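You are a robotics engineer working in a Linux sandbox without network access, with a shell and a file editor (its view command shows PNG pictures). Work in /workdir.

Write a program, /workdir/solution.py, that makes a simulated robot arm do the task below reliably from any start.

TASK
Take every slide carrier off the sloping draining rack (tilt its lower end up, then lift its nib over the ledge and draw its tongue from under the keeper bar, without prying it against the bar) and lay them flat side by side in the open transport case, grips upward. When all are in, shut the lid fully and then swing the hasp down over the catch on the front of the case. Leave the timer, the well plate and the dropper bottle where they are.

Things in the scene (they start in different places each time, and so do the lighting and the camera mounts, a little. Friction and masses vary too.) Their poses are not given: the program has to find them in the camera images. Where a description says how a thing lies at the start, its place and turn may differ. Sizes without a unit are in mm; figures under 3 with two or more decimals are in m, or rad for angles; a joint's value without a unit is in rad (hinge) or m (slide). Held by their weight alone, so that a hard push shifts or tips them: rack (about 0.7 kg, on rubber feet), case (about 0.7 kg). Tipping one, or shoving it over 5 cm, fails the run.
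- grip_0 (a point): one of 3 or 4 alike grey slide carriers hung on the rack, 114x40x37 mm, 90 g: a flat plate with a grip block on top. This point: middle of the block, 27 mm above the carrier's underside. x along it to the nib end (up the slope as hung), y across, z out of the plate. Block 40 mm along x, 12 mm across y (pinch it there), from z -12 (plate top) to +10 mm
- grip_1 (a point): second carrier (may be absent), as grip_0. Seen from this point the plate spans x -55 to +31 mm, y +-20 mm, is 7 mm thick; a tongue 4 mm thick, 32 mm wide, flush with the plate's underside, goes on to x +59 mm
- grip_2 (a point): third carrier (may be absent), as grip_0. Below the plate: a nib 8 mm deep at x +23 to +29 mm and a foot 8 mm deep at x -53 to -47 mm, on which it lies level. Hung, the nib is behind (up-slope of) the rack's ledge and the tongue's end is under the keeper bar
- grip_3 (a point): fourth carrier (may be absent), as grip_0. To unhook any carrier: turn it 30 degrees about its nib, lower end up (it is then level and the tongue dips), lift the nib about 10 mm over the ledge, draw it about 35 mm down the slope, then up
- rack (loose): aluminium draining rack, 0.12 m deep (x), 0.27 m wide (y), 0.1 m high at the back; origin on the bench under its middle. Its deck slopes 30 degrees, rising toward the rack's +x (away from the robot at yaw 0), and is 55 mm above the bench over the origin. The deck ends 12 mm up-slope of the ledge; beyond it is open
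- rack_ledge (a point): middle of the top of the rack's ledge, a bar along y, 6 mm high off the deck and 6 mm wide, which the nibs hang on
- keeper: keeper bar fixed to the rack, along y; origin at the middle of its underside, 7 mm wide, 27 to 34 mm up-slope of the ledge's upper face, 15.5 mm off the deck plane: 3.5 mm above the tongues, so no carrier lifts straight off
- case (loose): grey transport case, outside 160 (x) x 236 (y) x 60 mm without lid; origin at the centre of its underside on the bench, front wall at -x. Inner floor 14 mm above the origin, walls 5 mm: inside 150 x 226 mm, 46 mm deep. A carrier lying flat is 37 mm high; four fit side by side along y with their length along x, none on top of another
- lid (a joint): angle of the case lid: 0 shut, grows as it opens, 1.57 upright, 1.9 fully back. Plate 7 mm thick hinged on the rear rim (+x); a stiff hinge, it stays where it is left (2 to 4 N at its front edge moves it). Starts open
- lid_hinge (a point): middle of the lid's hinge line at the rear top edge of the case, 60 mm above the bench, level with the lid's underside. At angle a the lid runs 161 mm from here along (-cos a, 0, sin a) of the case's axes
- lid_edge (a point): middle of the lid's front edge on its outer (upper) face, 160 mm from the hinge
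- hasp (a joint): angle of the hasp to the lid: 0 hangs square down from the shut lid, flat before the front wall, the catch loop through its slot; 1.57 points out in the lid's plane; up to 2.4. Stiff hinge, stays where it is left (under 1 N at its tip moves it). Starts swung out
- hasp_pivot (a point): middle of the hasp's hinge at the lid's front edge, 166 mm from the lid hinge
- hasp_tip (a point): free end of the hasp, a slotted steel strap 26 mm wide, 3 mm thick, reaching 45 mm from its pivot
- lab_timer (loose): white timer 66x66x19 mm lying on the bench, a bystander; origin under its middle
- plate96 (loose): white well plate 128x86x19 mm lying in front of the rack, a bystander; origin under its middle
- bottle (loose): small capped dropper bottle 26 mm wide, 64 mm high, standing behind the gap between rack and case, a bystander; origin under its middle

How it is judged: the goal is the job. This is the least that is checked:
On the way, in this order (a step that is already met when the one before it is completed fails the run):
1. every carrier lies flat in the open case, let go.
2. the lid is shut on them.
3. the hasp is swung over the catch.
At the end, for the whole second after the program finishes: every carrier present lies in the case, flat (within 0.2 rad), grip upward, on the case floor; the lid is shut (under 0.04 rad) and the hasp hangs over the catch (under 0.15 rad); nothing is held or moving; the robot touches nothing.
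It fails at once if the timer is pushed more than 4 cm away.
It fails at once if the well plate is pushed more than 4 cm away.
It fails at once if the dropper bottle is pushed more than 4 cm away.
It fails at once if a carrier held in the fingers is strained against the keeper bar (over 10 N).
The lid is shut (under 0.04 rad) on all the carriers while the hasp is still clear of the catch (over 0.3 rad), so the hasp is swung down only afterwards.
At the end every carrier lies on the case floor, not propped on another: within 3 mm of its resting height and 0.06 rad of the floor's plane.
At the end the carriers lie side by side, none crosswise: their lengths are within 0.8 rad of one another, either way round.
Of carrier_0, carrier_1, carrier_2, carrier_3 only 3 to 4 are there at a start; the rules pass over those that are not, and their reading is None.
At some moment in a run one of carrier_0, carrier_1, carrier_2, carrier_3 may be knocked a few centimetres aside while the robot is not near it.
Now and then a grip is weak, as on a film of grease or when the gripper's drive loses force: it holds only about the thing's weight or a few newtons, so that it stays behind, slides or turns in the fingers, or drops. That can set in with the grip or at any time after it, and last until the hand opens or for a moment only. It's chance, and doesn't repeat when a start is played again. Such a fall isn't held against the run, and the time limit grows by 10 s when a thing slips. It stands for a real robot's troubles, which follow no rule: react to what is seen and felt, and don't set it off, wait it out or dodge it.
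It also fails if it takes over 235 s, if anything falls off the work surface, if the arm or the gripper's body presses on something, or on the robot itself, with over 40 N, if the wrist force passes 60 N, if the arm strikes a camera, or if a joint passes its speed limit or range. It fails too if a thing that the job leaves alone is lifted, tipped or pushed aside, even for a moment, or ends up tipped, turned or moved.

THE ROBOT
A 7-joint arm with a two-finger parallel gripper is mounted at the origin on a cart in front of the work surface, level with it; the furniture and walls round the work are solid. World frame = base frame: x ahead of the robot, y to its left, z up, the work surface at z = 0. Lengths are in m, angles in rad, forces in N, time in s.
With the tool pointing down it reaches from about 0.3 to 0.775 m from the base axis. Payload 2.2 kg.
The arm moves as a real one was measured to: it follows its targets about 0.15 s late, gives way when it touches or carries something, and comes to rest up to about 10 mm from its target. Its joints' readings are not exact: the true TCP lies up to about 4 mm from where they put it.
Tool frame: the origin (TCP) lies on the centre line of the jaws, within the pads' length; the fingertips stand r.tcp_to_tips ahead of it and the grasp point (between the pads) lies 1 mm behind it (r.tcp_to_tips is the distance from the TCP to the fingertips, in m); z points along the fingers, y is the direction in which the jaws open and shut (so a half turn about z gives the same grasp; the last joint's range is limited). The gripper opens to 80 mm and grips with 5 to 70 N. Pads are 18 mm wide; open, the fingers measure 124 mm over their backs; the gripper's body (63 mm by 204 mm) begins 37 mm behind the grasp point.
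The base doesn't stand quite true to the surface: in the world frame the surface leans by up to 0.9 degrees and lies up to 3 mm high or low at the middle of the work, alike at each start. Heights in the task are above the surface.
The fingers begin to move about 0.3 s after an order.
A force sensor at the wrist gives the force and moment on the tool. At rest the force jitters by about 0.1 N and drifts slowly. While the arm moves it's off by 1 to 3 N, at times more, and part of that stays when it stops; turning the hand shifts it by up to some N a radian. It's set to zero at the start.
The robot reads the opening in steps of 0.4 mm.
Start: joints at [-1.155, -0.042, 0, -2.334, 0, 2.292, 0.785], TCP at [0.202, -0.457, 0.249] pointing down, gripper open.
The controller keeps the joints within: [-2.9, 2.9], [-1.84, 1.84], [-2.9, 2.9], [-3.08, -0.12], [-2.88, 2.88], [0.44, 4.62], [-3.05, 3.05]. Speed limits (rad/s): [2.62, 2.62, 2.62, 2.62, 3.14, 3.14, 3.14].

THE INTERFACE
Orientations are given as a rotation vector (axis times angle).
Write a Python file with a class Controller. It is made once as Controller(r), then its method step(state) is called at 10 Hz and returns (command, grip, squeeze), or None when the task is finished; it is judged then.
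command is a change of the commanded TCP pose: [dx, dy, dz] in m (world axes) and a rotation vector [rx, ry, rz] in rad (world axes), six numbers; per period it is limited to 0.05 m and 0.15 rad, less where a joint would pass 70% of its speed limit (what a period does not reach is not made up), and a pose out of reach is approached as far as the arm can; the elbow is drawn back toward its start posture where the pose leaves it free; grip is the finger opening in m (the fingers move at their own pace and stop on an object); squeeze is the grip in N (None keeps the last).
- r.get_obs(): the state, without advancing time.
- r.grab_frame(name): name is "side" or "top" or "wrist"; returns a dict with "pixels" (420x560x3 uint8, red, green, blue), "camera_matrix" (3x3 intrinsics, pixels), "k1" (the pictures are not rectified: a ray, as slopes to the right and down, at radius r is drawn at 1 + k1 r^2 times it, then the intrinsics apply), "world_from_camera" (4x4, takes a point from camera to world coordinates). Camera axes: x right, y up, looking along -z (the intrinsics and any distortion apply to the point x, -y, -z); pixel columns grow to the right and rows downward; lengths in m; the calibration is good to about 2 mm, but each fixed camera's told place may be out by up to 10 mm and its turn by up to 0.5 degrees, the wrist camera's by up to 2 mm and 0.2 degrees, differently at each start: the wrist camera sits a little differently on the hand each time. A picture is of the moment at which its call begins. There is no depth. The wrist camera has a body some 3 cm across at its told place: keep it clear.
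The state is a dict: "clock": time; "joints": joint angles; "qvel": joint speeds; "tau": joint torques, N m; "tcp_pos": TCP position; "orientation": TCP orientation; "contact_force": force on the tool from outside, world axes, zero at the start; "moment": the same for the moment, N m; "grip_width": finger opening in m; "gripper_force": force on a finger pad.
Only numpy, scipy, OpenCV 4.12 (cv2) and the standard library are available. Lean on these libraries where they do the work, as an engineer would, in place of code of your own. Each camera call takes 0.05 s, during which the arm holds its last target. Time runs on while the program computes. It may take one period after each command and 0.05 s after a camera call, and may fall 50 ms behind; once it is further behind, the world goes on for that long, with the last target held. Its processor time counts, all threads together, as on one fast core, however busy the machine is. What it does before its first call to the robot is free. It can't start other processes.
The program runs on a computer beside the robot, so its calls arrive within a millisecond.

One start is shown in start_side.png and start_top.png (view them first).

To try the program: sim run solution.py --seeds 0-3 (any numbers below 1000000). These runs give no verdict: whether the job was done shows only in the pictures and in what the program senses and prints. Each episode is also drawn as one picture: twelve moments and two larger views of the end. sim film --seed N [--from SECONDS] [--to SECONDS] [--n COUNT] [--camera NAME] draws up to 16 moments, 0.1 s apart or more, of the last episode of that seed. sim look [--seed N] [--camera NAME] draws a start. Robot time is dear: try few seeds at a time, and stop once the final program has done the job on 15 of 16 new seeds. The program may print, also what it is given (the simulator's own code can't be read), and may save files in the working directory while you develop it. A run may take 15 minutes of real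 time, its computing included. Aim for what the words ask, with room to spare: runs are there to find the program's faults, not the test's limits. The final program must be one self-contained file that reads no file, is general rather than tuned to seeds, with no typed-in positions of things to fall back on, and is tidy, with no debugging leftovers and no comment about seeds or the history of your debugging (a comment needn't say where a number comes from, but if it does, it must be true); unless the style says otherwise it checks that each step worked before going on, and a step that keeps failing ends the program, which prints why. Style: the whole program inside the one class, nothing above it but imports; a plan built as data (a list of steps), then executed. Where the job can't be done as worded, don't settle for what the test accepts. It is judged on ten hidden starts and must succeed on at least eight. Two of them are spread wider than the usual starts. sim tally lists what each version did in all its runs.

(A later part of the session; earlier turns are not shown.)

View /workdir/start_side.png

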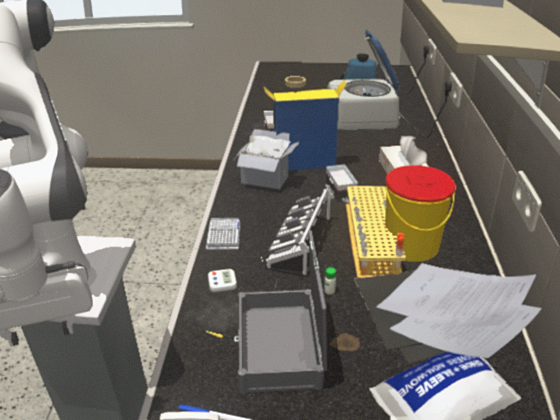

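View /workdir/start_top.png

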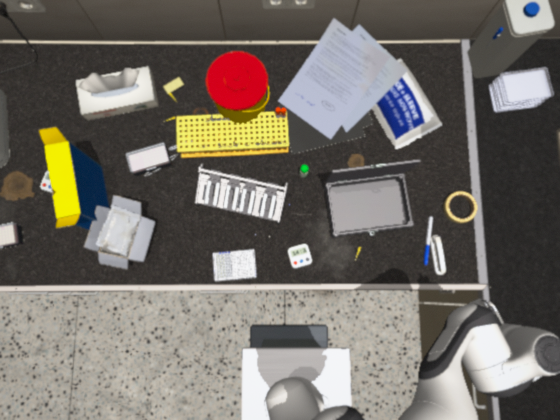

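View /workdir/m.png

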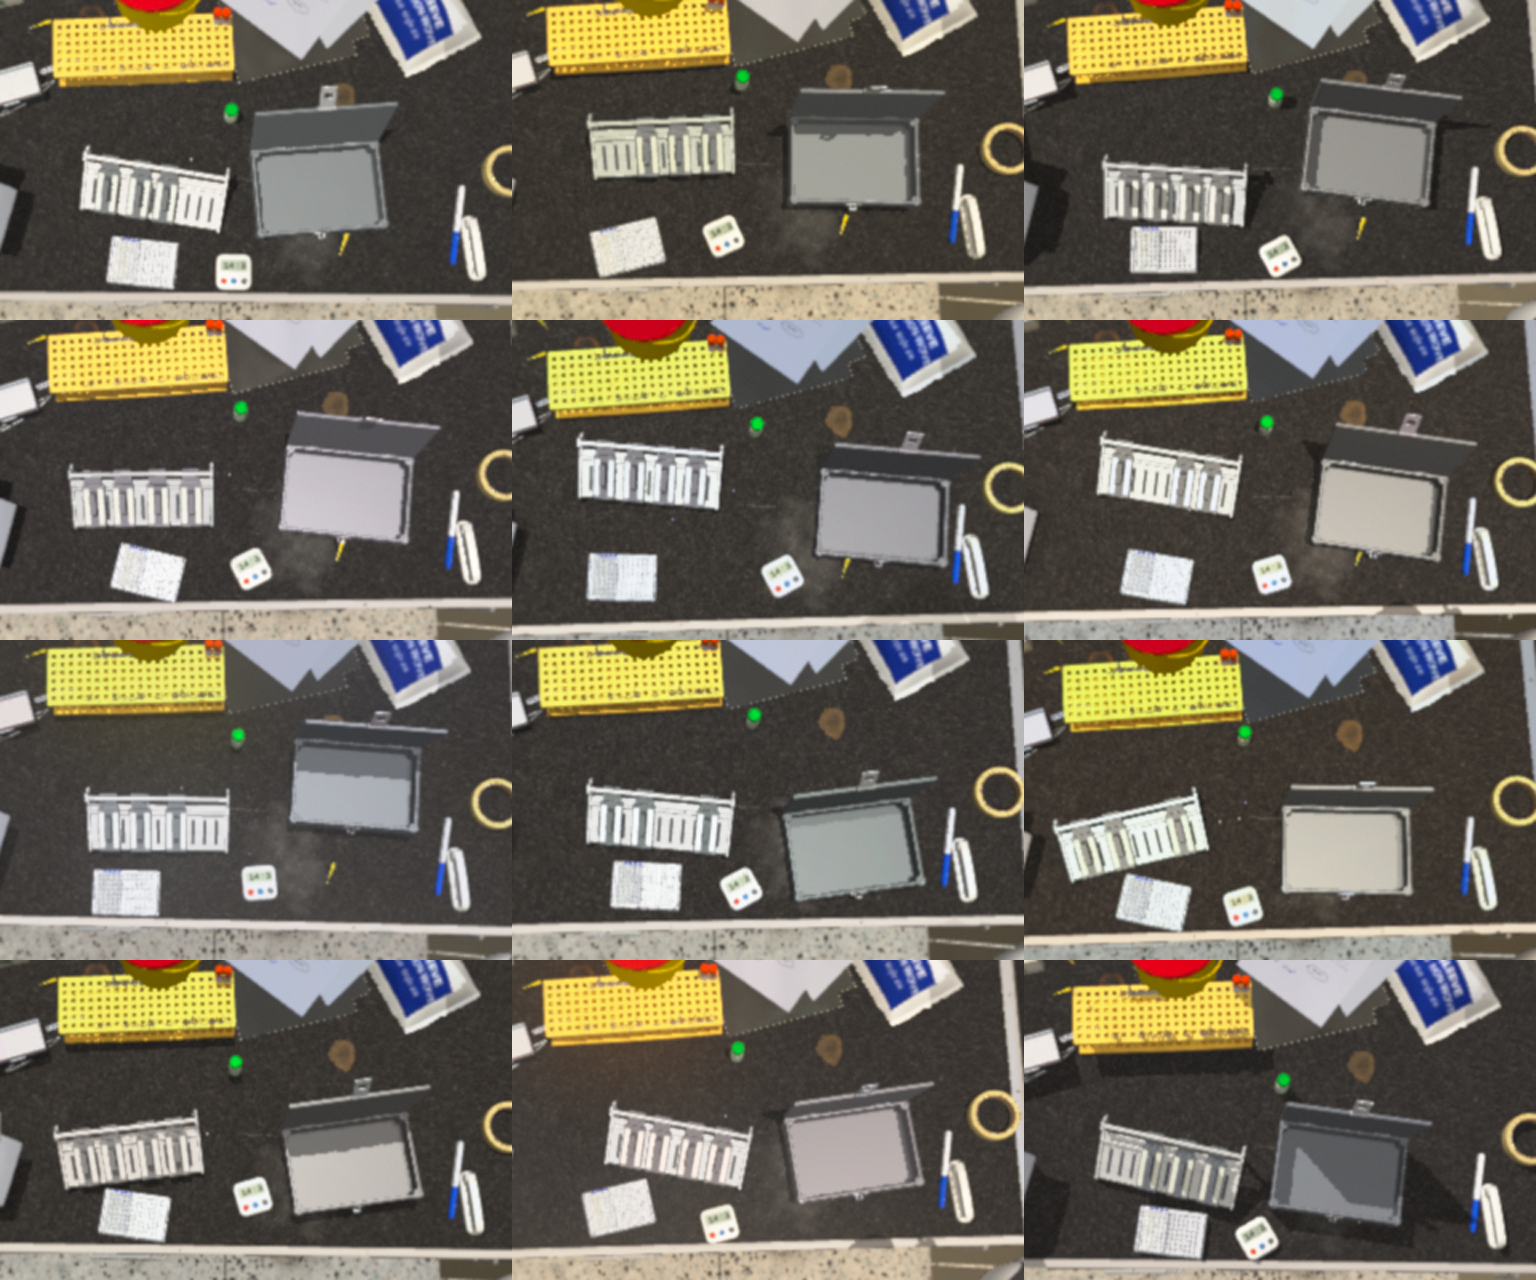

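```bash
mkdir -p /workdir/dev/d; cd /workdir; cat > dev/probe0.py <<'E'
import numpy as np, pickle, cv2
from scipy.spatial.transform import Rotation as R
np.set_printoptions(precision=4,suppress=True)
class Controller:
    def __init__(s,r):
        s.r=r; print([a for a in dir(r) if not a.startswith('_')], r.tcp_to_tips)
        o=r.get_obs(); print(o)
        fr={}
        for n in ['side','top','wrist']:
            f=r.grab_frame(n); fr[n]=f
            print(n,f['camera_matrix'],f['k1'],f['world_from_camera'],f.keys())
        T=np.eye(4); T[:3,:3]=R.from_rotvec(o['orientation']).as_matrix(); T[:3,3]=o['tcp_pos']
        print(T); print(np.linalg.inv(T)@fr['wrist']['world_from_camera'])
        pickle.dump(fr,open('/workdir/dev/d/p0.pkl','wb'))
    def step(s,st): return None
E
sim run dev/probe0.py --seeds 0
```

```text
seed 0: ran (1.45 s)
  peaks (forces smoothed over 0.04 s; joint_speed as a share of its limit): {'wrist_N': 0.05, 'joint_speed': 0.0}
  printed:
    ['Unreachable', 'get_obs', 'grab_frame', 'tcp_to_tips'] 0.008
    {'clock': 0.0, 'joints': array([-1.1551, -0.0426,  0.0001, -2.3372, -0.    ,  2.2922,  0.7854]), 'qvel': array([-0.0033, -0.0014, -0.0027, -0.0008,  0.0009,  0.0047,  0.0011]), 'tau': array([ -0.3344, -27.0023,  -0.379 ,  21.3344,   0.4771,   2.4577,
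             0.0407]), 'tcp_pos': array([ 0.2015, -0.4563,  0.2483]), 'orientation': array([-2.631 ,  1.7144,  0.0032]), 'contact_force': array([0., 0., 0.]), 'moment': array([-0.0016, -0.001 , -0.0024]), 'gripper_force': 0.0, 'grip_width': 0.080514}
    side [[554.3639   0.     282.4872]
     [  0.     554.3639 202.8889]
     [  0.       0.       1.    ]] -0.2238076345063866 [[ 0.9989 -0.0159  0.0446  0.5926]
     [ 0.0462  0.5333 -0.8447 -1.0505]
     [-0.0104  0.8458  0.5334  0.8717]
     [ 0.      0.      0.      1.    ]] dict_keys(['pixels', 'camera_matrix', 'k1', 'world_from_camera'])
    top [[479.6166   0.     275.5186]
     [  0.     479.6166 211.6543]
     [  0.       0.       1.    ]] 0.036537753043336715 [[-0.0002  0.9831 -0.1828  0.3175]
     [-1.     -0.0007 -0.0023  0.074 ]
     [-0.0024  0.1828  0.9831  1.4672]
     [ 0.      0.      0.      1.    ]] dict_keys(['pixels', 'camera_matrix', 'k1', 'world_from_camera'])
    wrist [[372.0939   0.     276.0365]
     [  0.     372.0939 214.2396]
     [  0.       0.       1.    ]] -0.03538380461409739 [[-0.9148  0.3734  0.1542  0.2187]
     [-0.404  -0.8449 -0.3506 -0.5419]
     [-0.0006 -0.3831  0.9237  0.332 ]
     [ 0.      0.      0.      1.    ]] dict_keys(['pixels', 'camera_matrix', 'k1', 'world_from_camera'])
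    [[ 0.4039 -0.9148 -0.001   0.2015]
     [-0.9148 -0.4039  0.0022 -0.4563]
     [-0.0024  0.     -1.      0.2483]
     [ 0.      0.      0.      1.    ]]
    [[ 0.0001  0.9246  0.3808  0.085 ]
     [ 1.     -0.0003  0.0005  0.0188]
     [ 0.0006  0.3808 -0.9246 -0.0839]
     [ 0.      0.      0.      1.    ]]
1 run
```

```bash
cd /workdir; cat > dev/probe1.py <<'E'
import numpy as np, pickle, cv2, time
from scipy.spatial.transform import Rotation as R
np.set_printoptions(precision=4,suppress=True,linewidth=200)
def tool(yaw,tilt=0):
    return R.from_euler('z',yaw)*R.from_euler('y',-tilt)*R.from_euler('y',np.pi)
class Controller:
    def __init__(s,r):
        s.r=r; s.st=r.get_obs(); s.p=s.st['tcp_pos'].copy(); s.R=R.from_rotvec(s.st['orientation']); s.log=[]; s.fr=[]
        s.g=s.run(); s.w=0.08
    def move(s,p,Rr,T,wait=10):
        p0,R0=s.p.copy(),s.R; dr=(Rr*R0.inv()).as_rotvec(); n=int(T*10)
        for i in range(1,n+1):
            u=i/n; u=u*u*(3-2*u)
            pn=p0+(np.array(p)-p0)*u; Rn=R.from_rotvec(dr*u)*R0
            c=np.r_[pn-s.p,(Rn*s.R.inv()).as_rotvec()]; s.p,s.R=pn,Rn
            yield c
        for i in range(wait): yield np.zeros(6)
        if wait: print(s.st['clock'],'err',(s.st['tcp_pos']-s.p)*1e3,(R.from_rotvec(s.st['orientation'])*s.R.inv()).as_rotvec(),s.st['joints'],s.st['contact_force'])
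    def snap(s,n='wrist'):
        f=s.r.grab_frame(n); f['name']=n; f['st']=s.r.get_obs(); s.fr.append(f)
    def run(s):
        s.snap('top'); s.snap('side'); s.snap()
        yield from s.move([.42,-.25,.33],tool(-2.0),3,0)
        yield from s.move([.52,-.2,.30],tool(0),3); s.snap()
        yield from s.move([.52,-.1,.28],tool(0,.3),2); s.snap()
        yield from s.move([.52,-.3,.28],tool(0,.0),2); s.snap()
        yield from s.move([.52,-.3,.28],tool(.4,.0),2); s.snap()
        yield from s.move([.52,.2,.28],tool(0),3); s.snap(); s.snap('top'); s.snap('side')
        yield from s.move([.54,.2,.2],tool(0),2); s.snap()
        yield from s.move([.50,.2,.18],tool(0,.52),2); s.snap()
        s.w=.03
        yield from s.move([.52,.25,.16],tool(0,.52),2); s.snap()
        yield from s.move([.58,.2,.22],tool(0,-.35),2); s.snap()
        pickle.dump((s.fr,s.log),open(f'/workdir/dev/d/p1_{int(s.fr[0]["k1"]*1e6)}.pkl','wb'))
    def step(s,st):
        s.st=st; s.log.append((st,s.p.copy(),s.R.as_rotvec()))
        c=next(s.g,None)
        return None if c is None else (c,s.w,20)
E
sim run dev/probe1.py --seeds 0; ls dev/d pics
```

```text
seed 0: ran (34.0 s)
  peaks (forces smoothed over 0.04 s; joint_speed as a share of its limit): {'wrist_N': 0.56, 'joint_speed': 0.59}
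  printed:
    7.15 err [-5.1513  2.8541  0.2104] [ 0.0146  0.0068 -0.0195] [-0.4338  0.0433  0.0655 -2.084   0.0099  2.1157 -2.7102] [ 1.2361 -3.5502 -0.1608]
    10.2 err [ 1.0566 -2.5839 -4.0512] [-0.0025  0.0333  0.0147] [-0.2718 -0.094   0.0698 -2.4041  0.1126  2.5687 -2.6594] [ 1.4275 -3.7345  0.61  ]
    13.25 err [-0.7361  2.8553 -0.6389] [ 0.004  -0.018  -0.0169] [-0.4378  0.1882 -0.0895 -1.9559  0.0349  2.1567 -2.884 ] [ 1.5194 -3.4957  0.2336]
    16.3 err [-0.7606  2.1461 -1.3769] [-0.0066 -0.006  -0.0205] [-1.4319  0.3305  0.9867 -1.9408 -0.3252  2.1124 -3.0371] [ 2.0324 -2.8222 -0.2173]
    20.35 err [-0.8399 -3.5052 -2.8133] [-0.0062  0.0045  0.0055] [-0.2605  0.0956  0.6353 -2.1042 -0.0738  2.1735 -1.9468] [ 1.3828 -3.4503  0.0618]
    23.5 err [-4.2904 -4.2524 -0.1609] [-0.0123  0.0173 -0.0075] [ 0.1544  0.2396  0.2025 -2.1063 -0.0728  2.3194 -1.9468] [ 1.5108 -3.1848 -0.0607]
    26.55 err [ 0.5386 -2.9945 -5.3022] [-0.0133  0.0196 -0.007 ] [ 0.4751  0.1404 -0.1842 -2.4523 -1.0559  2.9913 -1.0345] [ 1.417  -3.7588  0.842 ]
    29.6 err [-3.9072 -4.0255  1.7212] [0.0016 0.0053 0.0076] [ 0.5889  0.2487 -0.2187 -2.3408 -1.0462  2.9913 -0.9642] [ 1.2909 -3.457   0.9423]
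    32.65 err [-1.3155 -2.9159 -0.3641] [-0.0126 -0.0214 -0.0083] [ 0.2271  0.4904  0.0885 -1.6209  0.0501  1.7931 -2.0527] [ 1.4    -3.7363 -0.3378]
seed 0 drawn, picture: /workdir/pics/film_2_0.png
1 run
dev/d:
p0.pkl
p1_36537.pkl

pics:
film_2_0.png
look_1.png
look_10.png
look_11.png
look_12.png
look_13.png
look_14.png
look_15.png
look_16.png
look_17.png
look_18.png
look_19.png
look_2.png
look_3.png
look_4.png
look_5.png
look_6.png
look_7.png
look_8.png
look_9.png
```

```bash
cd /workdir; python3 -c "
import cv2,pickle,numpy as np
fr,log=pickle.load(open('dev/d/p1_36537.pkl','rb'))
w=[f['pixels'][:,:,::-1] for f in fr if f['name']=='wrist'][1:]
cv2.imwrite('m.png',np.vstack([np.hstack(w[i:i+3]) for i in range(0,9,3)]))
cv2.imwrite('m2.png',cv2.resize(w[6],None,fx=2.5,fy=2.5,interpolation=cv2.INTER_CUBIC))
"
```

View /workdir/m.png

View /workdir/m2.png

View /workdir/pics/film_2_0.png

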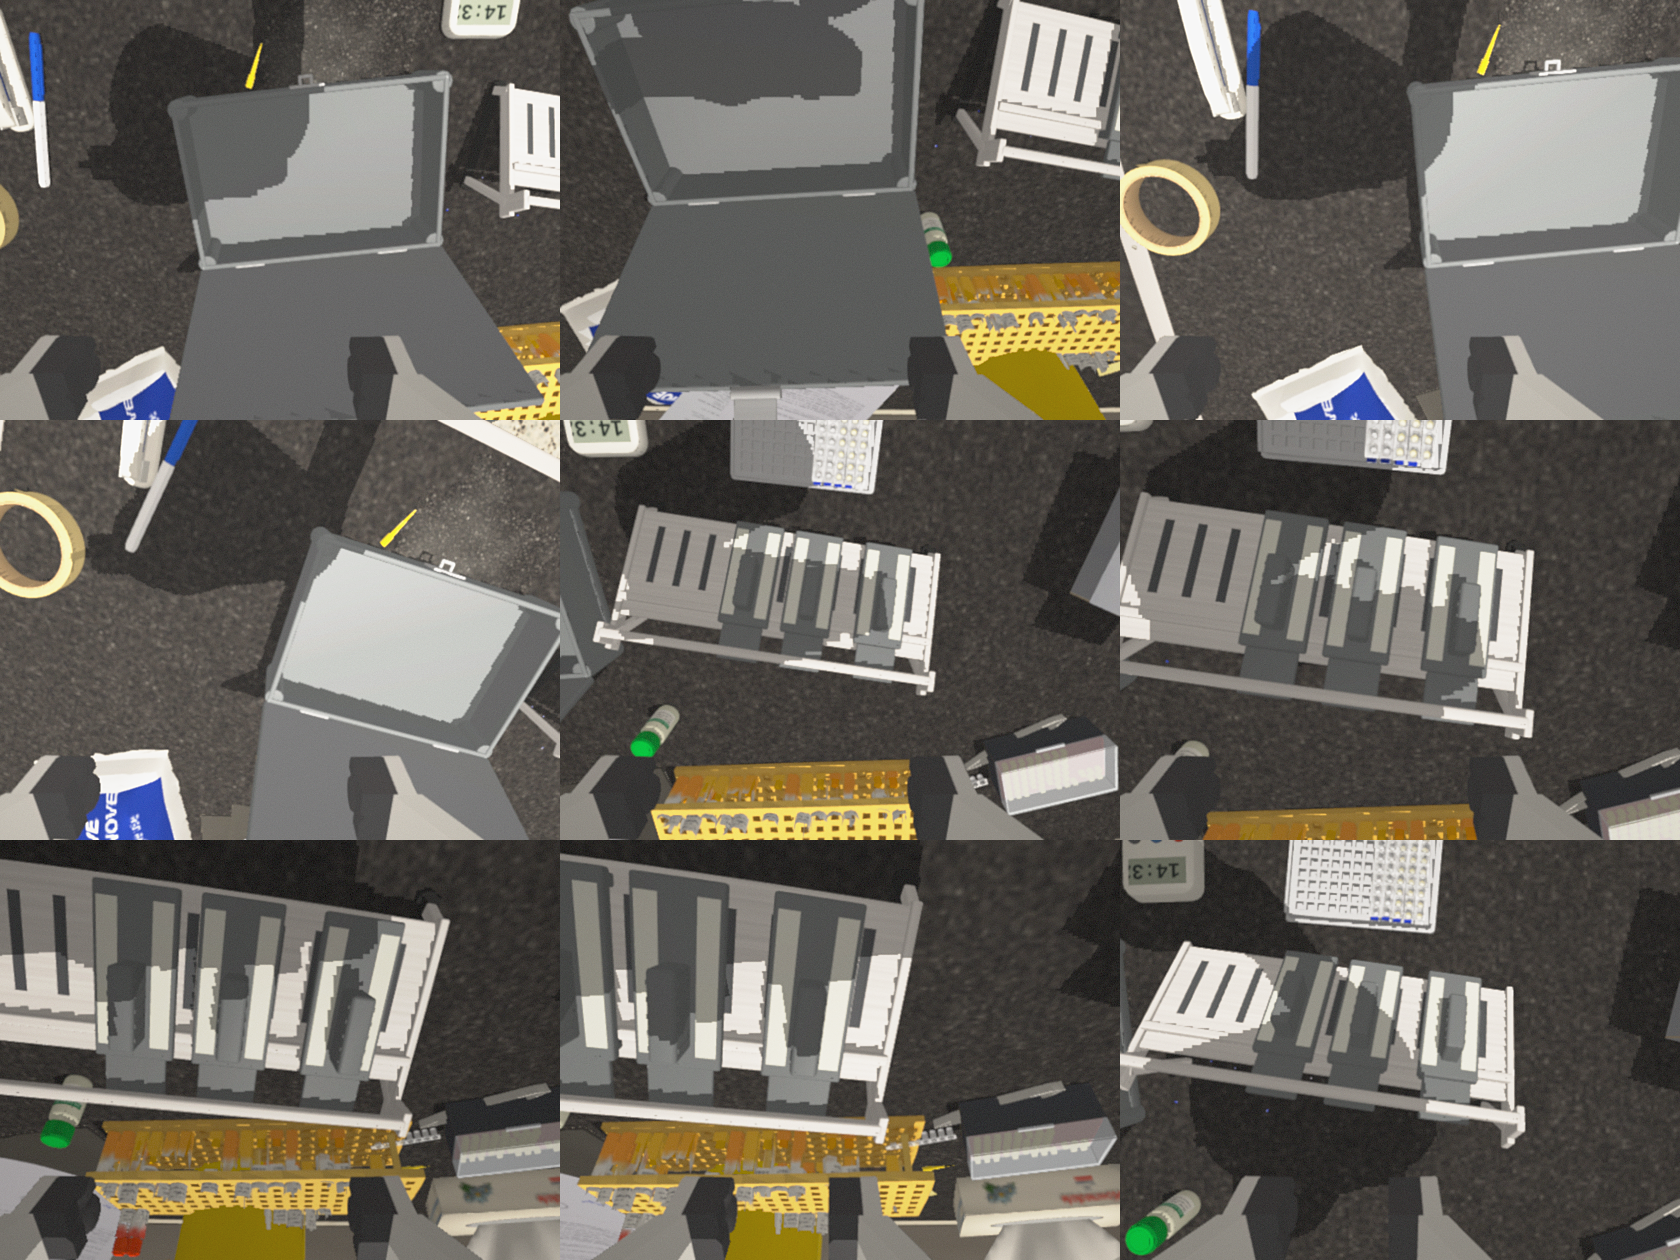

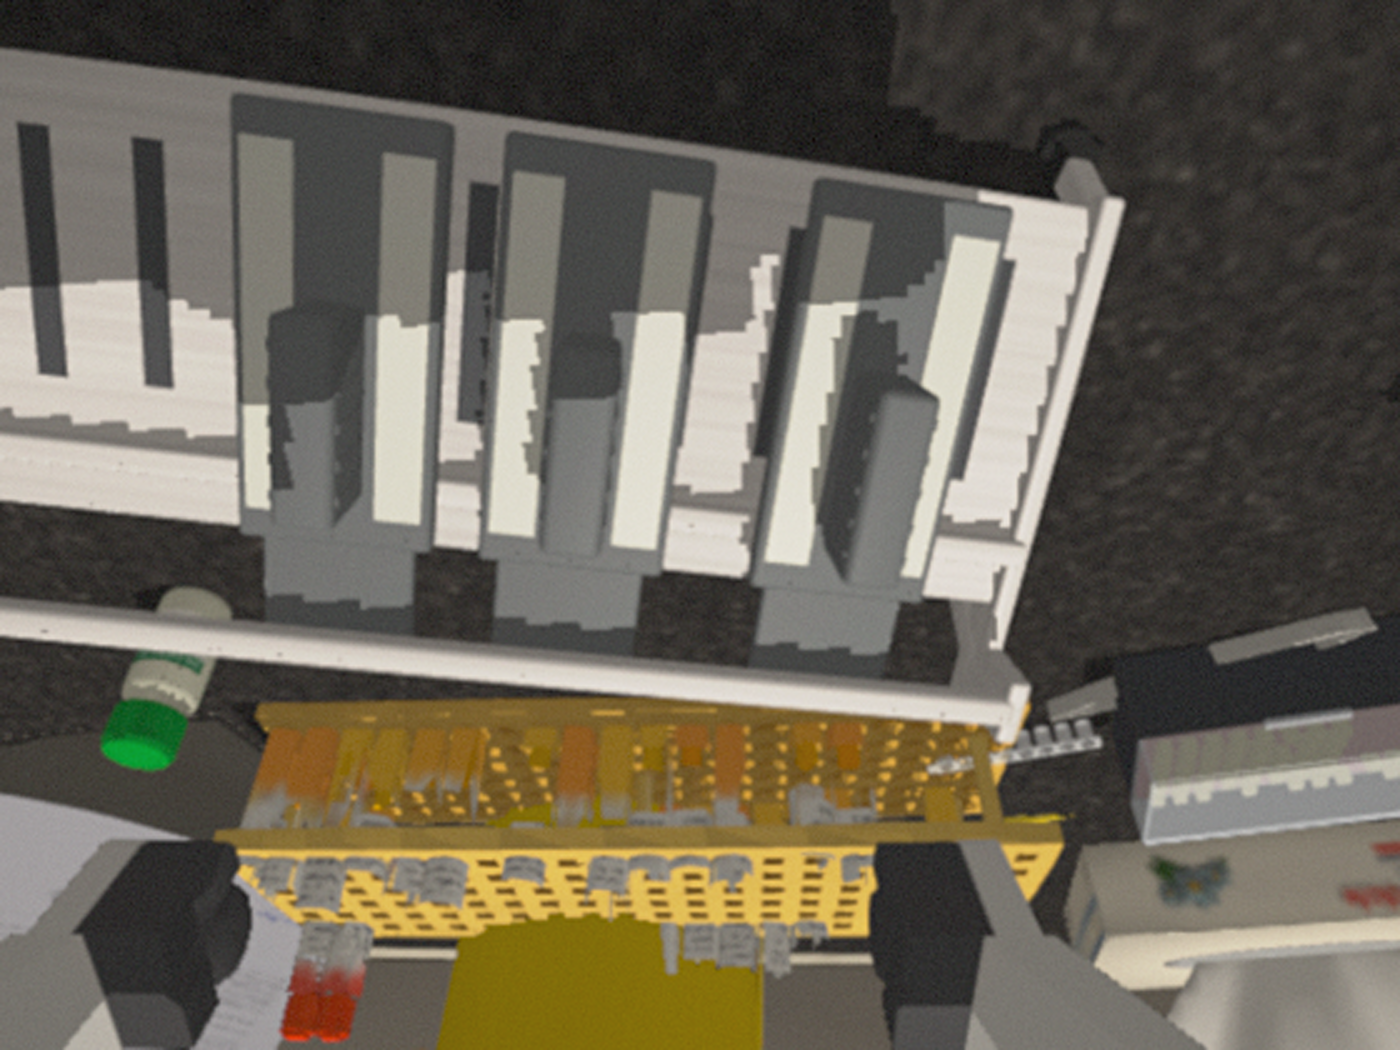

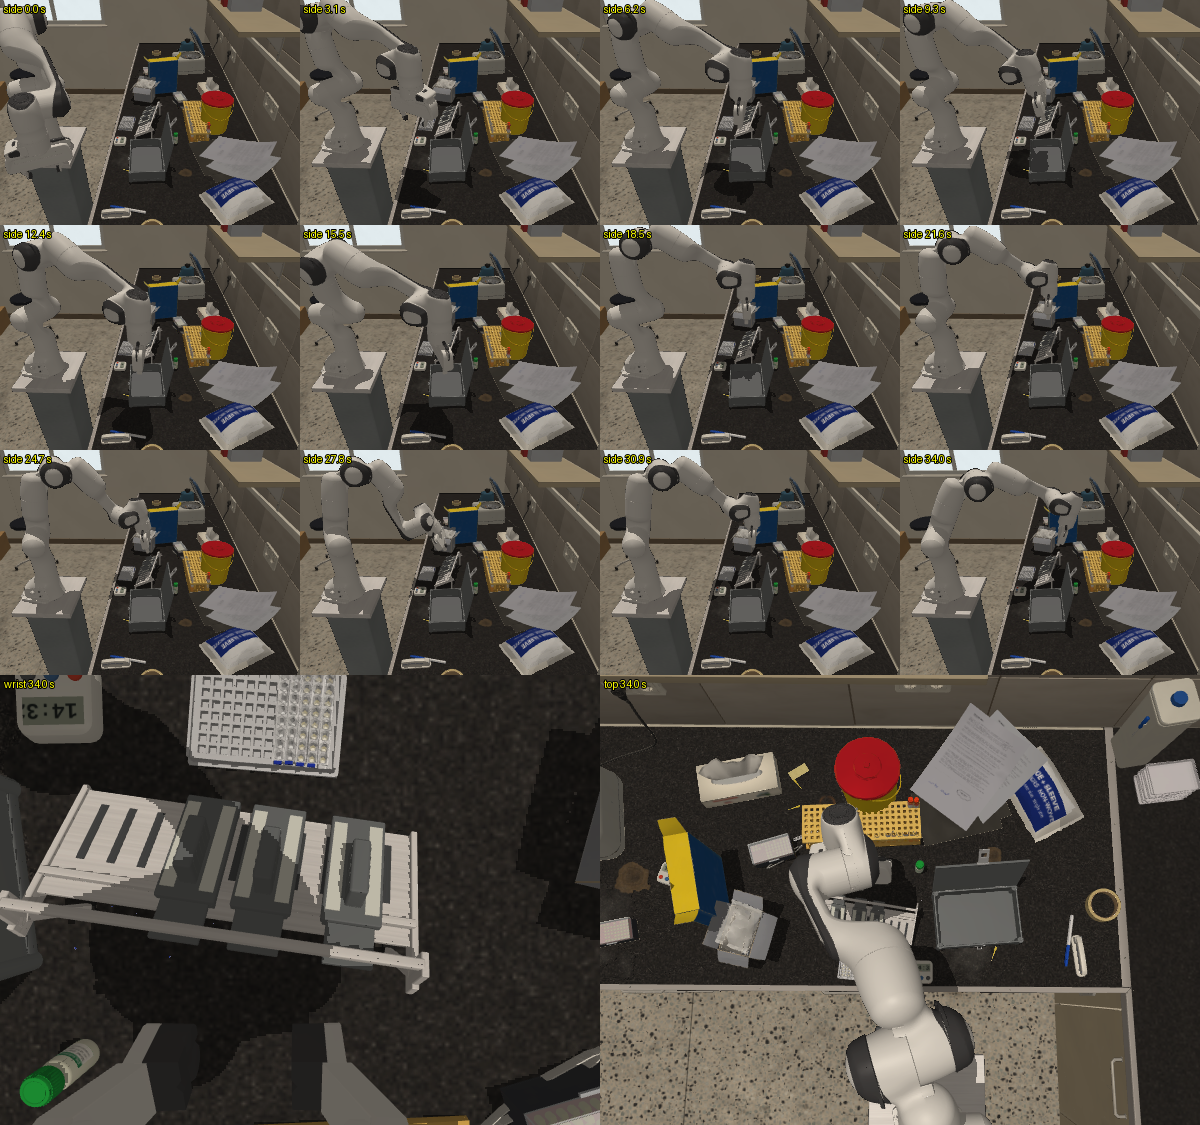

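```bash
cd /workdir; cat > dev/v.py <<'E'
import numpy as np, cv2, pickle
from scipy.spatial.transform import Rotation as R
from scipy.optimize import least_squares
np.set_printoptions(precision=4,suppress=True,linewidth=200)
def proj(f,P):
    T=np.linalg.inv(f['world_from_camera']); c=P@T[:3,:3].T+T[:3,3]
    x=c[...,0]/-c[...,2]; y=c[...,1]/c[...,2]; k=1+f['k1']*(x*x+y*y); K=f['camera_matrix']
    return np.stack([K[0,0]*x*k+K[0,2],K[1,1]*y*k+K[1,2]],-1)
def pose(p,rv):
    T=np.eye(4); T[:3,:3]=R.from_rotvec(rv).as_matrix(); T[:3,3]=p; return T
def ap(T,P): return np.asarray(P)@T[:3,:3].T+T[:3,3]
def ortho(f,T,xr,yr,z,s=6,grid=10,gain=1.0):
    xs=np.arange(xr[0],xr[1],1/s); ys=np.arange(yr[0],yr[1],1/s)
    X,Y=np.meshgrid(xs,ys); P=np.stack([X,Y,0*X+z],-1)/1e3
    uv=proj(f,ap(T,P)).astype(np.float32)
    im=cv2.remap(f['pixels'][:,:,::-1].copy(),uv[...,0],uv[...,1],cv2.INTER_CUBIC)
    im=np.clip(im*gain,0,255).astype(np.uint8)
    for x in range(int(np.ceil(xr[0]/grid))*grid,xr[1],grid):
        cv2.putText(im,str(x),(int((x-xr[0])*s)-8,12),0,.35,(0,255,255))
        for y in range(int(np.ceil(yr[0]/grid))*grid,yr[1],grid):
            cv2.circle(im,(int((x-xr[0])*s),int((y-yr[0])*s)),1,(0,0,255),-1)
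    for y in range(int(np.ceil(yr[0]/grid))*grid,yr[1],grid): cv2.putText(im,str(y),(0,int((y-yr[0])*s)+4),0,.35,(0,255,255))
    return im
E
cat > dev/a1.py <<'E'
from v import *
fr,log=pickle.load(open('d/p1_36537.pkl','rb'))
w=[f for f in fr if f['name']=='wrist'][1:]
f=w[6]
# plate corners of three carriers
uv=np.array([[232,93],[455,122],[432,548],[241,532],[507,130],[716,160],[662,570],[481,556],[815,178],[1012,207],[921,600],[752,583]])/2.5-.3
def res(x):
    T=pose(x[:3],[0,0,x[3]])@pose([0,0,0],[0,-np.pi/6,0])
    P=np.concatenate([np.array([[-55,-20,-12],[-55,20,-12],[31,20,-12],[31,-20,-12]])/1e3+[0,y,0] for y in (0,x[4],x[5])])
    return (proj(f,ap(T,P))-uv).ravel()
s=least_squares(res,[.53,.15,.08,0,.05,.1]); print(s.x,s.fun.std())
x=s.x; T=pose(x[:3],[0,0,x[3]])@pose([0,0,0],[0,-np.pi/6,0]); np.save('d/T.npy',T)
cv2.imwrite('../m.png',np.hstack([ortho(w[i],T,(-75,75),(-30,140),-12,5) for i in (6,7)]))
cv2.imwrite('../m2.png',np.hstack([ortho(w[i],T,(-80,80),(-130,170),-27,3.5,20) for i in (4,5,8)]))
for st,p,rv in log[165:240:2]: print(round(st['clock'],2),p,(st['tcp_pos']-p)*1e3,(R.from_rotvec(st['orientation'])*R.from_rotvec(rv).inv()).as_rotvec(),st['contact_force'])
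E
cd dev; python3 a1.py
```

View /workdir/m.png

View /workdir/m2.png

```text
[ 0.5084  0.1436  0.0786 -0.1559  0.05    0.1096] 0.7340314123475604
16.85 [ 0.52  -0.263  0.28 ] [  4.007  -18.8685  -1.7898] [-0.0004 -0.0034  0.0269] [ 2.2002 -3.5655  0.5982]
17.05 [ 0.52  -0.231  0.28 ] [  7.6591 -24.0382  -4.559 ] [0.0169 0.0032 0.0449] [ 2.6278 -4.2146  0.3821]
17.25 [ 0.52  -0.192  0.28 ] [  7.9078 -26.7004  -3.057 ] [0.0308 0.0143 0.0551] [ 1.5634 -3.3593  0.7551]
17.45 [ 0.52   -0.1476  0.28  ] [  6.524  -28.0698  -1.3409] [0.0377 0.0223 0.0622] [ 1.4241 -2.869  -1.1924]
17.65 [ 0.52   -0.0997  0.28  ] [  4.3639 -30.2074  -1.8498] [0.0442 0.0253 0.0657] [ 2.1346 -1.4656 -0.9833]
17.85 [ 0.52 -0.05  0.28] [  2.544  -30.1468  -3.2389] [0.0436 0.0309 0.0685] [ 2.745 -2.08  -0.699]
18.05 [ 0.52   -0.0003  0.28  ] [  0.7207 -29.3468  -3.3068] [0.0297 0.0345 0.0693] [ 0.7988 -3.1498  0.2872]
18.25 [0.52   0.0476 0.28  ] [ -0.6301 -29.8112  -1.8098] [0.0153 0.0322 0.0669] [-0.1844 -4.5355 -1.0739]
18.45 [0.52  0.092 0.28 ] [ -3.0885 -27.9893  -0.8951] [0.0124 0.0272 0.0577] [ 0.599  -2.8995 -0.0446]
18.65 [0.52  0.131 0.28 ] [ -7.1775 -25.9574   1.2811] [0.0026 0.0178 0.0462] [ 0.8132 -2.4571 -1.5186]
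18.85 [0.52  0.163 0.28 ] [ -8.6793 -22.5409   3.9543] [-0.0067  0.0078  0.0383] [ 0.7498 -1.6608 -0.3006]
19.05 [0.52  0.186 0.28 ] [ -8.0539 -17.4961   3.3209] [-0.0017  0.0052  0.0298] [ 1.0627 -3.7052  0.3052]
19.25 [0.52   0.1984 0.28  ] [-6.6347 -9.9138  1.6453] [0.0062 0.0059 0.0201] [ 0.0221 -3.1565  0.2032]
19.45 [0.52 0.2  0.28] [-5.2104 -2.542   0.4426] [0.0103 0.007  0.0103] [ 0.9962 -2.7901  0.2291]
19.65 [0.52 0.2  0.28] [-3.6441 -3.0896 -0.3699] [0.007  0.0064 0.0069] [ 1.5603 -3.257   0.1152]
19.85 [0.52 0.2  0.28] [-2.7313 -3.303  -1.2372] [0.003  0.0061 0.0062] [ 1.1853 -3.6556 -0.1888]
20.05 [0.52 0.2  0.28] [-1.9621 -3.2572 -1.9411] [-0.0008  0.0055  0.0061] [ 1.2275 -3.665  -0.2987]
20.25 [0.52 0.2  0.28] [-1.1832 -3.4503 -2.5399] [-0.0044  0.0049  0.0056] [ 1.3483 -3.4321  0.0605]
20.6 [0.5201 0.2    0.2794] [-0.4643 -3.3217 -2.6114] [-0.0092  0.0037  0.0057] [ 1.7653 -3.5668  0.1634]
20.8 [0.5212 0.2    0.2751] [-1.3095 -3.9584  0.9808] [-0.011   0.0043  0.0041] [ 1.5175 -3.717   0.1598]
21.0 [0.5231 0.2    0.2675] [-3.1461 -4.6065  7.1412] [-0.0145  0.0059  0.0031] [ 0.9524 -3.7736  0.4858]
21.2 [0.5256 0.2    0.2575] [-5.6609 -4.9072 10.1605] [-0.0152  0.0154  0.0023] [ 1.6375 -3.6969  0.9323]
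21.4 [0.5285 0.2    0.246 ] [-6.232  -4.4647 10.3201] [-0.0094  0.0204  0.0006] [ 1.5512 -2.5853 -0.1505]
21.6 [0.5315 0.2    0.234 ] [-6.5281 -3.8235 10.4803] [-0.0035  0.0234 -0.0012] [ 1.7703 -3.1619  0.2737]
21.8 [0.5344 0.2    0.2225] [-6.7631 -3.2584 10.2199] [ 0.0013  0.0256 -0.0032] [ 1.6075 -3.2015  0.1362]
22.0 [0.5369 0.2    0.2125] [-6.7686 -2.8891  9.0035] [ 0.0048  0.027  -0.0053] [ 1.0753 -3.0022  0.6751]
22.2 [0.5388 0.2    0.2049] [-6.6092 -2.7421  7.0454] [ 0.0064  0.0273 -0.007 ] [ 1.4505 -3.3403 -0.4686]
22.4 [0.5399 0.2    0.2006] [-6.1801 -2.7771  4.4551] [ 0.0059  0.0265 -0.0081] [ 1.1918 -3.1553 -0.11  ]
22.6 [0.54 0.2  0.2 ] [-5.4391 -2.981   1.8192] [ 0.0034  0.0245 -0.0085] [ 1.0622 -3.3165  0.0956]
22.8 [0.54 0.2  0.2 ] [-5.0767 -3.176   1.2532] [-0.0004  0.0223 -0.0081] [ 1.4588 -3.3466 -0.0814]
23.0 [0.54 0.2  0.2 ] [-4.8192 -3.5047  0.7679] [-0.0041  0.0207 -0.008 ] [ 1.2643 -3.5203  0.0616]
23.2 [0.54 0.2  0.2 ] [-4.5911 -3.8171  0.3502] [-0.0076  0.0193 -0.0078] [ 1.0977 -3.3879  0.1637]
23.4 [0.54 0.2  0.2 ] [-4.3925 -4.1071 -0.008 ] [-0.0108  0.0179 -0.0076] [ 1.4364 -3.4414  0.2329]
23.65 [0.5397 0.2    0.1999] [-3.8868 -4.4013 -0.2213] [-0.0143  0.0202 -0.0074] [ 1.2447 -3.8401 -0.0427]
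23.85 [0.5376 0.2    0.1988] [-0.5575 -3.7011  1.0875] [-0.0141  0.0412 -0.0067] [ 1.7569 -3.1906  0.4701]
24.05 [0.5338 0.2    0.1969] [ 3.8837 -1.225  -0.779 ] [-0.007   0.0684 -0.0026] [ 1.0353 -2.7028 -0.139 ]
24.25 [0.5287 0.2    0.1944] [ 6.7498  0.9474 -4.1606] [0.0053 0.0926 0.0034] [ 2.3964 -3.2054  0.3315]
24.45 [0.523  0.2    0.1915] [ 7.7091  0.816  -3.6347] [0.0038 0.1021 0.0048] [ 0.8459 -4.0062  0.7122]
```

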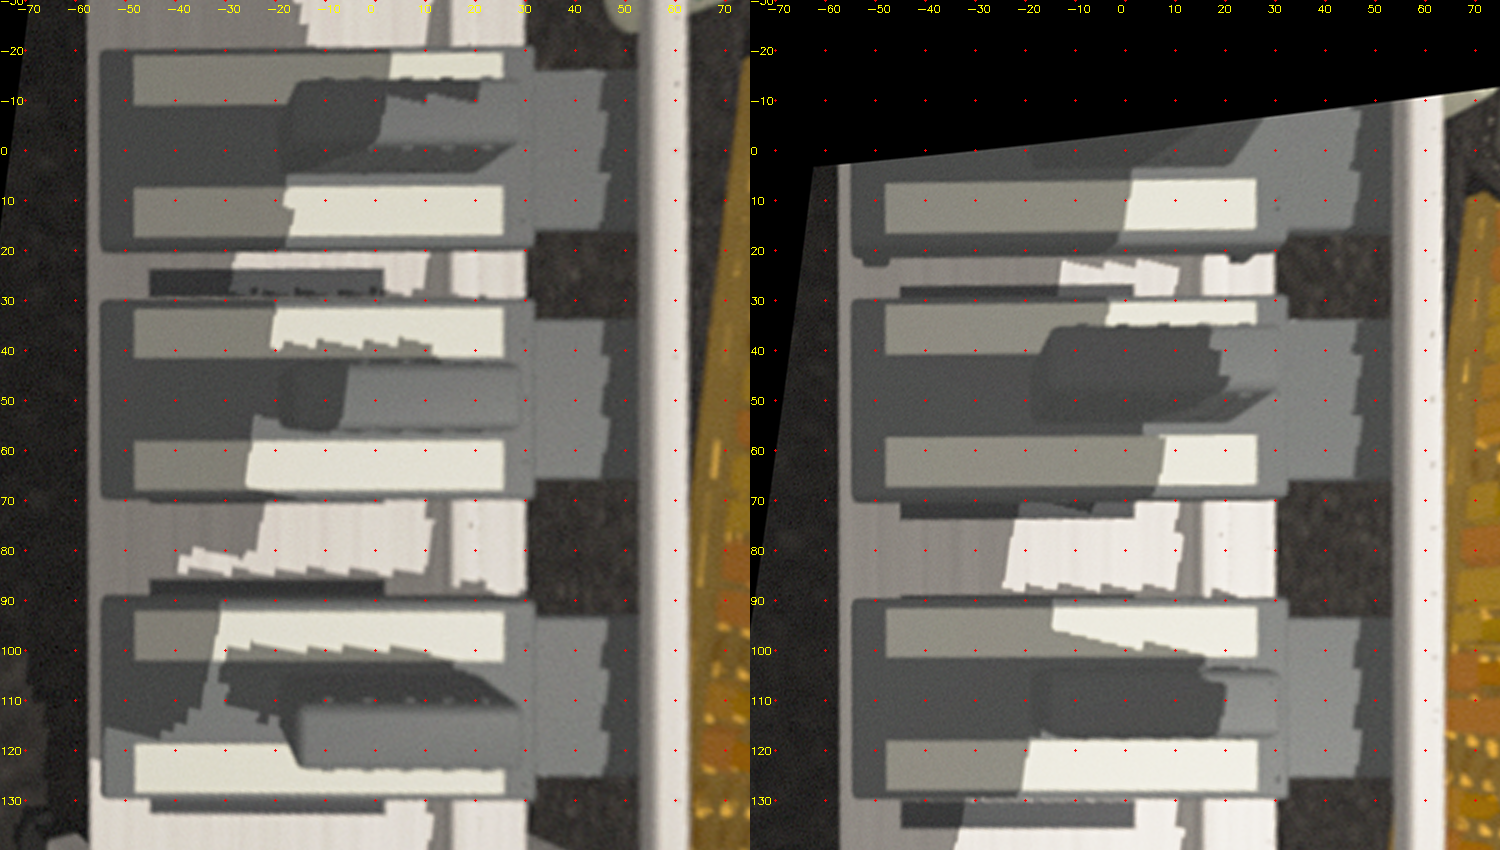

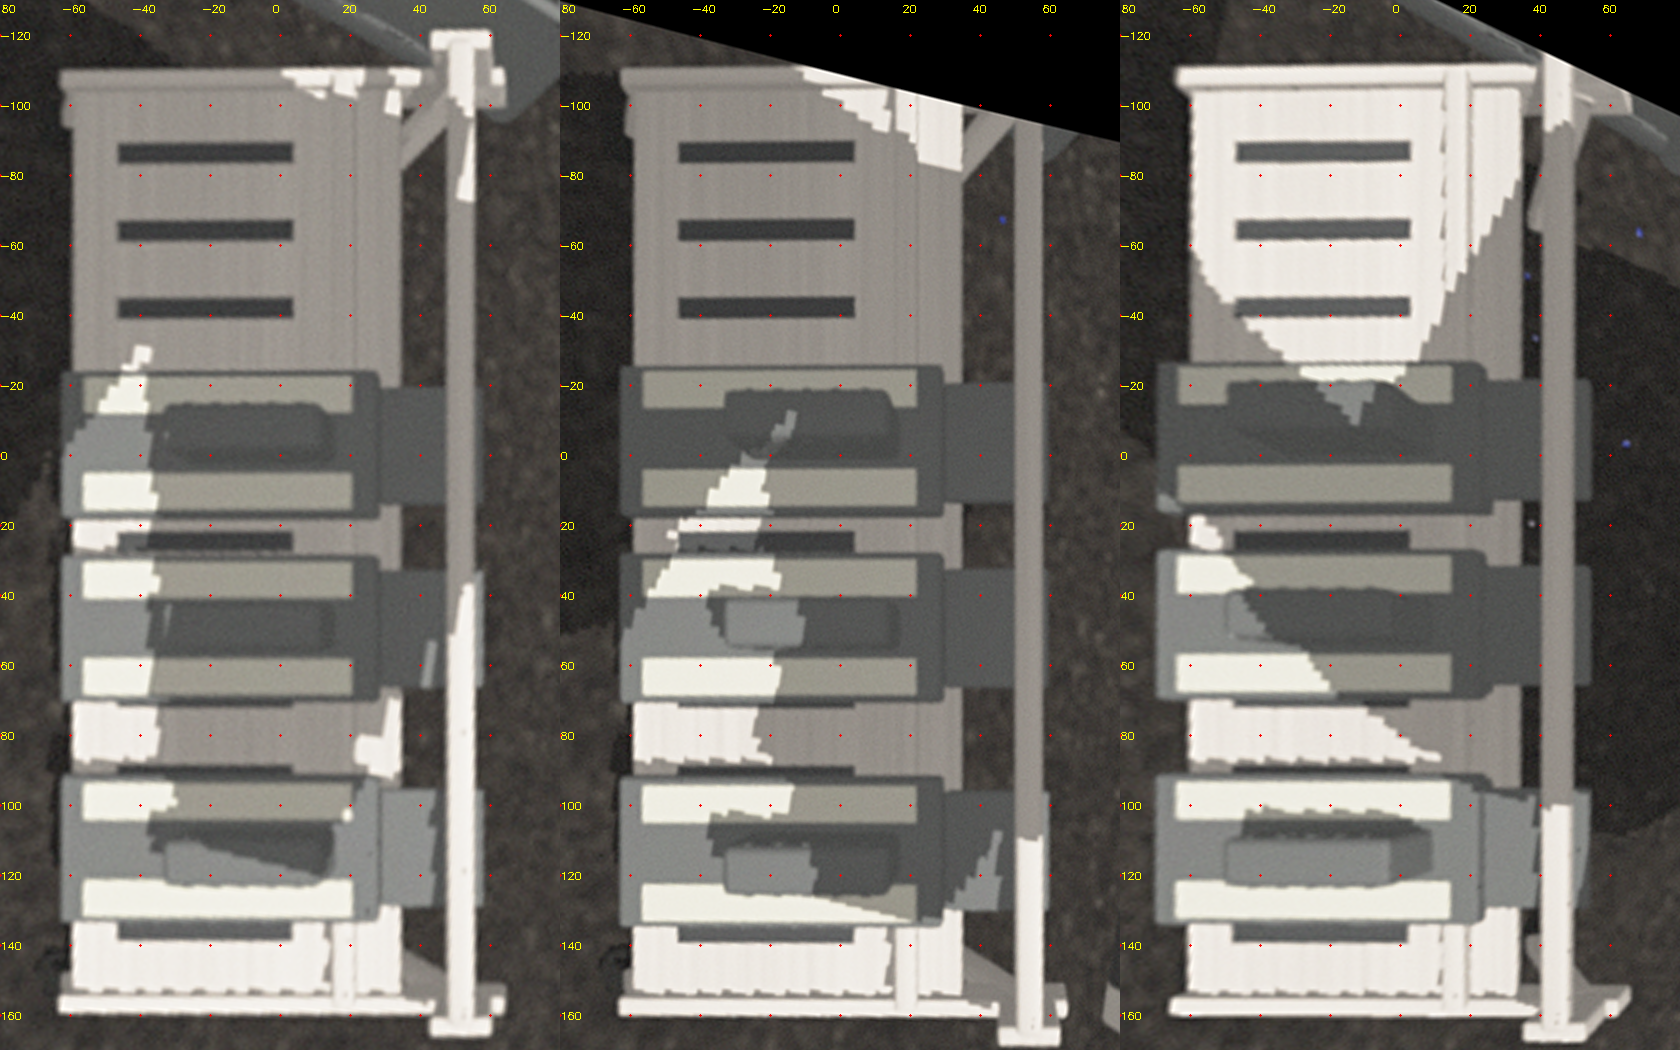

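```bash
cd /workdir/dev; cat > a2.py <<'E'
from v import *
fr,log=pickle.load(open('d/p1_36537.pkl','rb'))
w=[f for f in fr if f['name']=='wrist'][1:]
f=w[0]
uv=np.array([[170,102],[451,72],[442,244],[201,269]])
def res(x):
    T=pose([x[0],x[1],0],[0,0,x[2]])
    P=np.array([[-80,-118,60],[-80,118,60],[80,118,60],[80,-118,60]])/1e3
    return (proj(f,ap(T,P))-uv).ravel()
s=least_squares(res,[.53,-.15,0]); print(s.x,s.fun.std())
x=s.x; T=pose([x[0],x[1],0],[0,0,x[2]]); np.save('d/Tc.npy',T)
cv2.imwrite('../m.png',np.hstack([ortho(w[i],T,(-110,100),(-130,130),60,4,10,1.5) for i in (0,2)]))
cv2.imwrite('../m2.png',np.vstack([cv2.resize(w[1]['pixels'][300:,100:260,::-1],None,fx=6,fy=6,interpolation=cv2.INTER_CUBIC),cv2.resize(w[3]['pixels'][110:190,370:530,::-1],None,fx=6,fy=6,interpolation=cv2.INTER_CUBIC)]))
E
python3 a2.py
```

View /workdir/m.png

View /workdir/m2.png

```text
[ 0.5281 -0.139   0.0849] 1.1510712154748515
```

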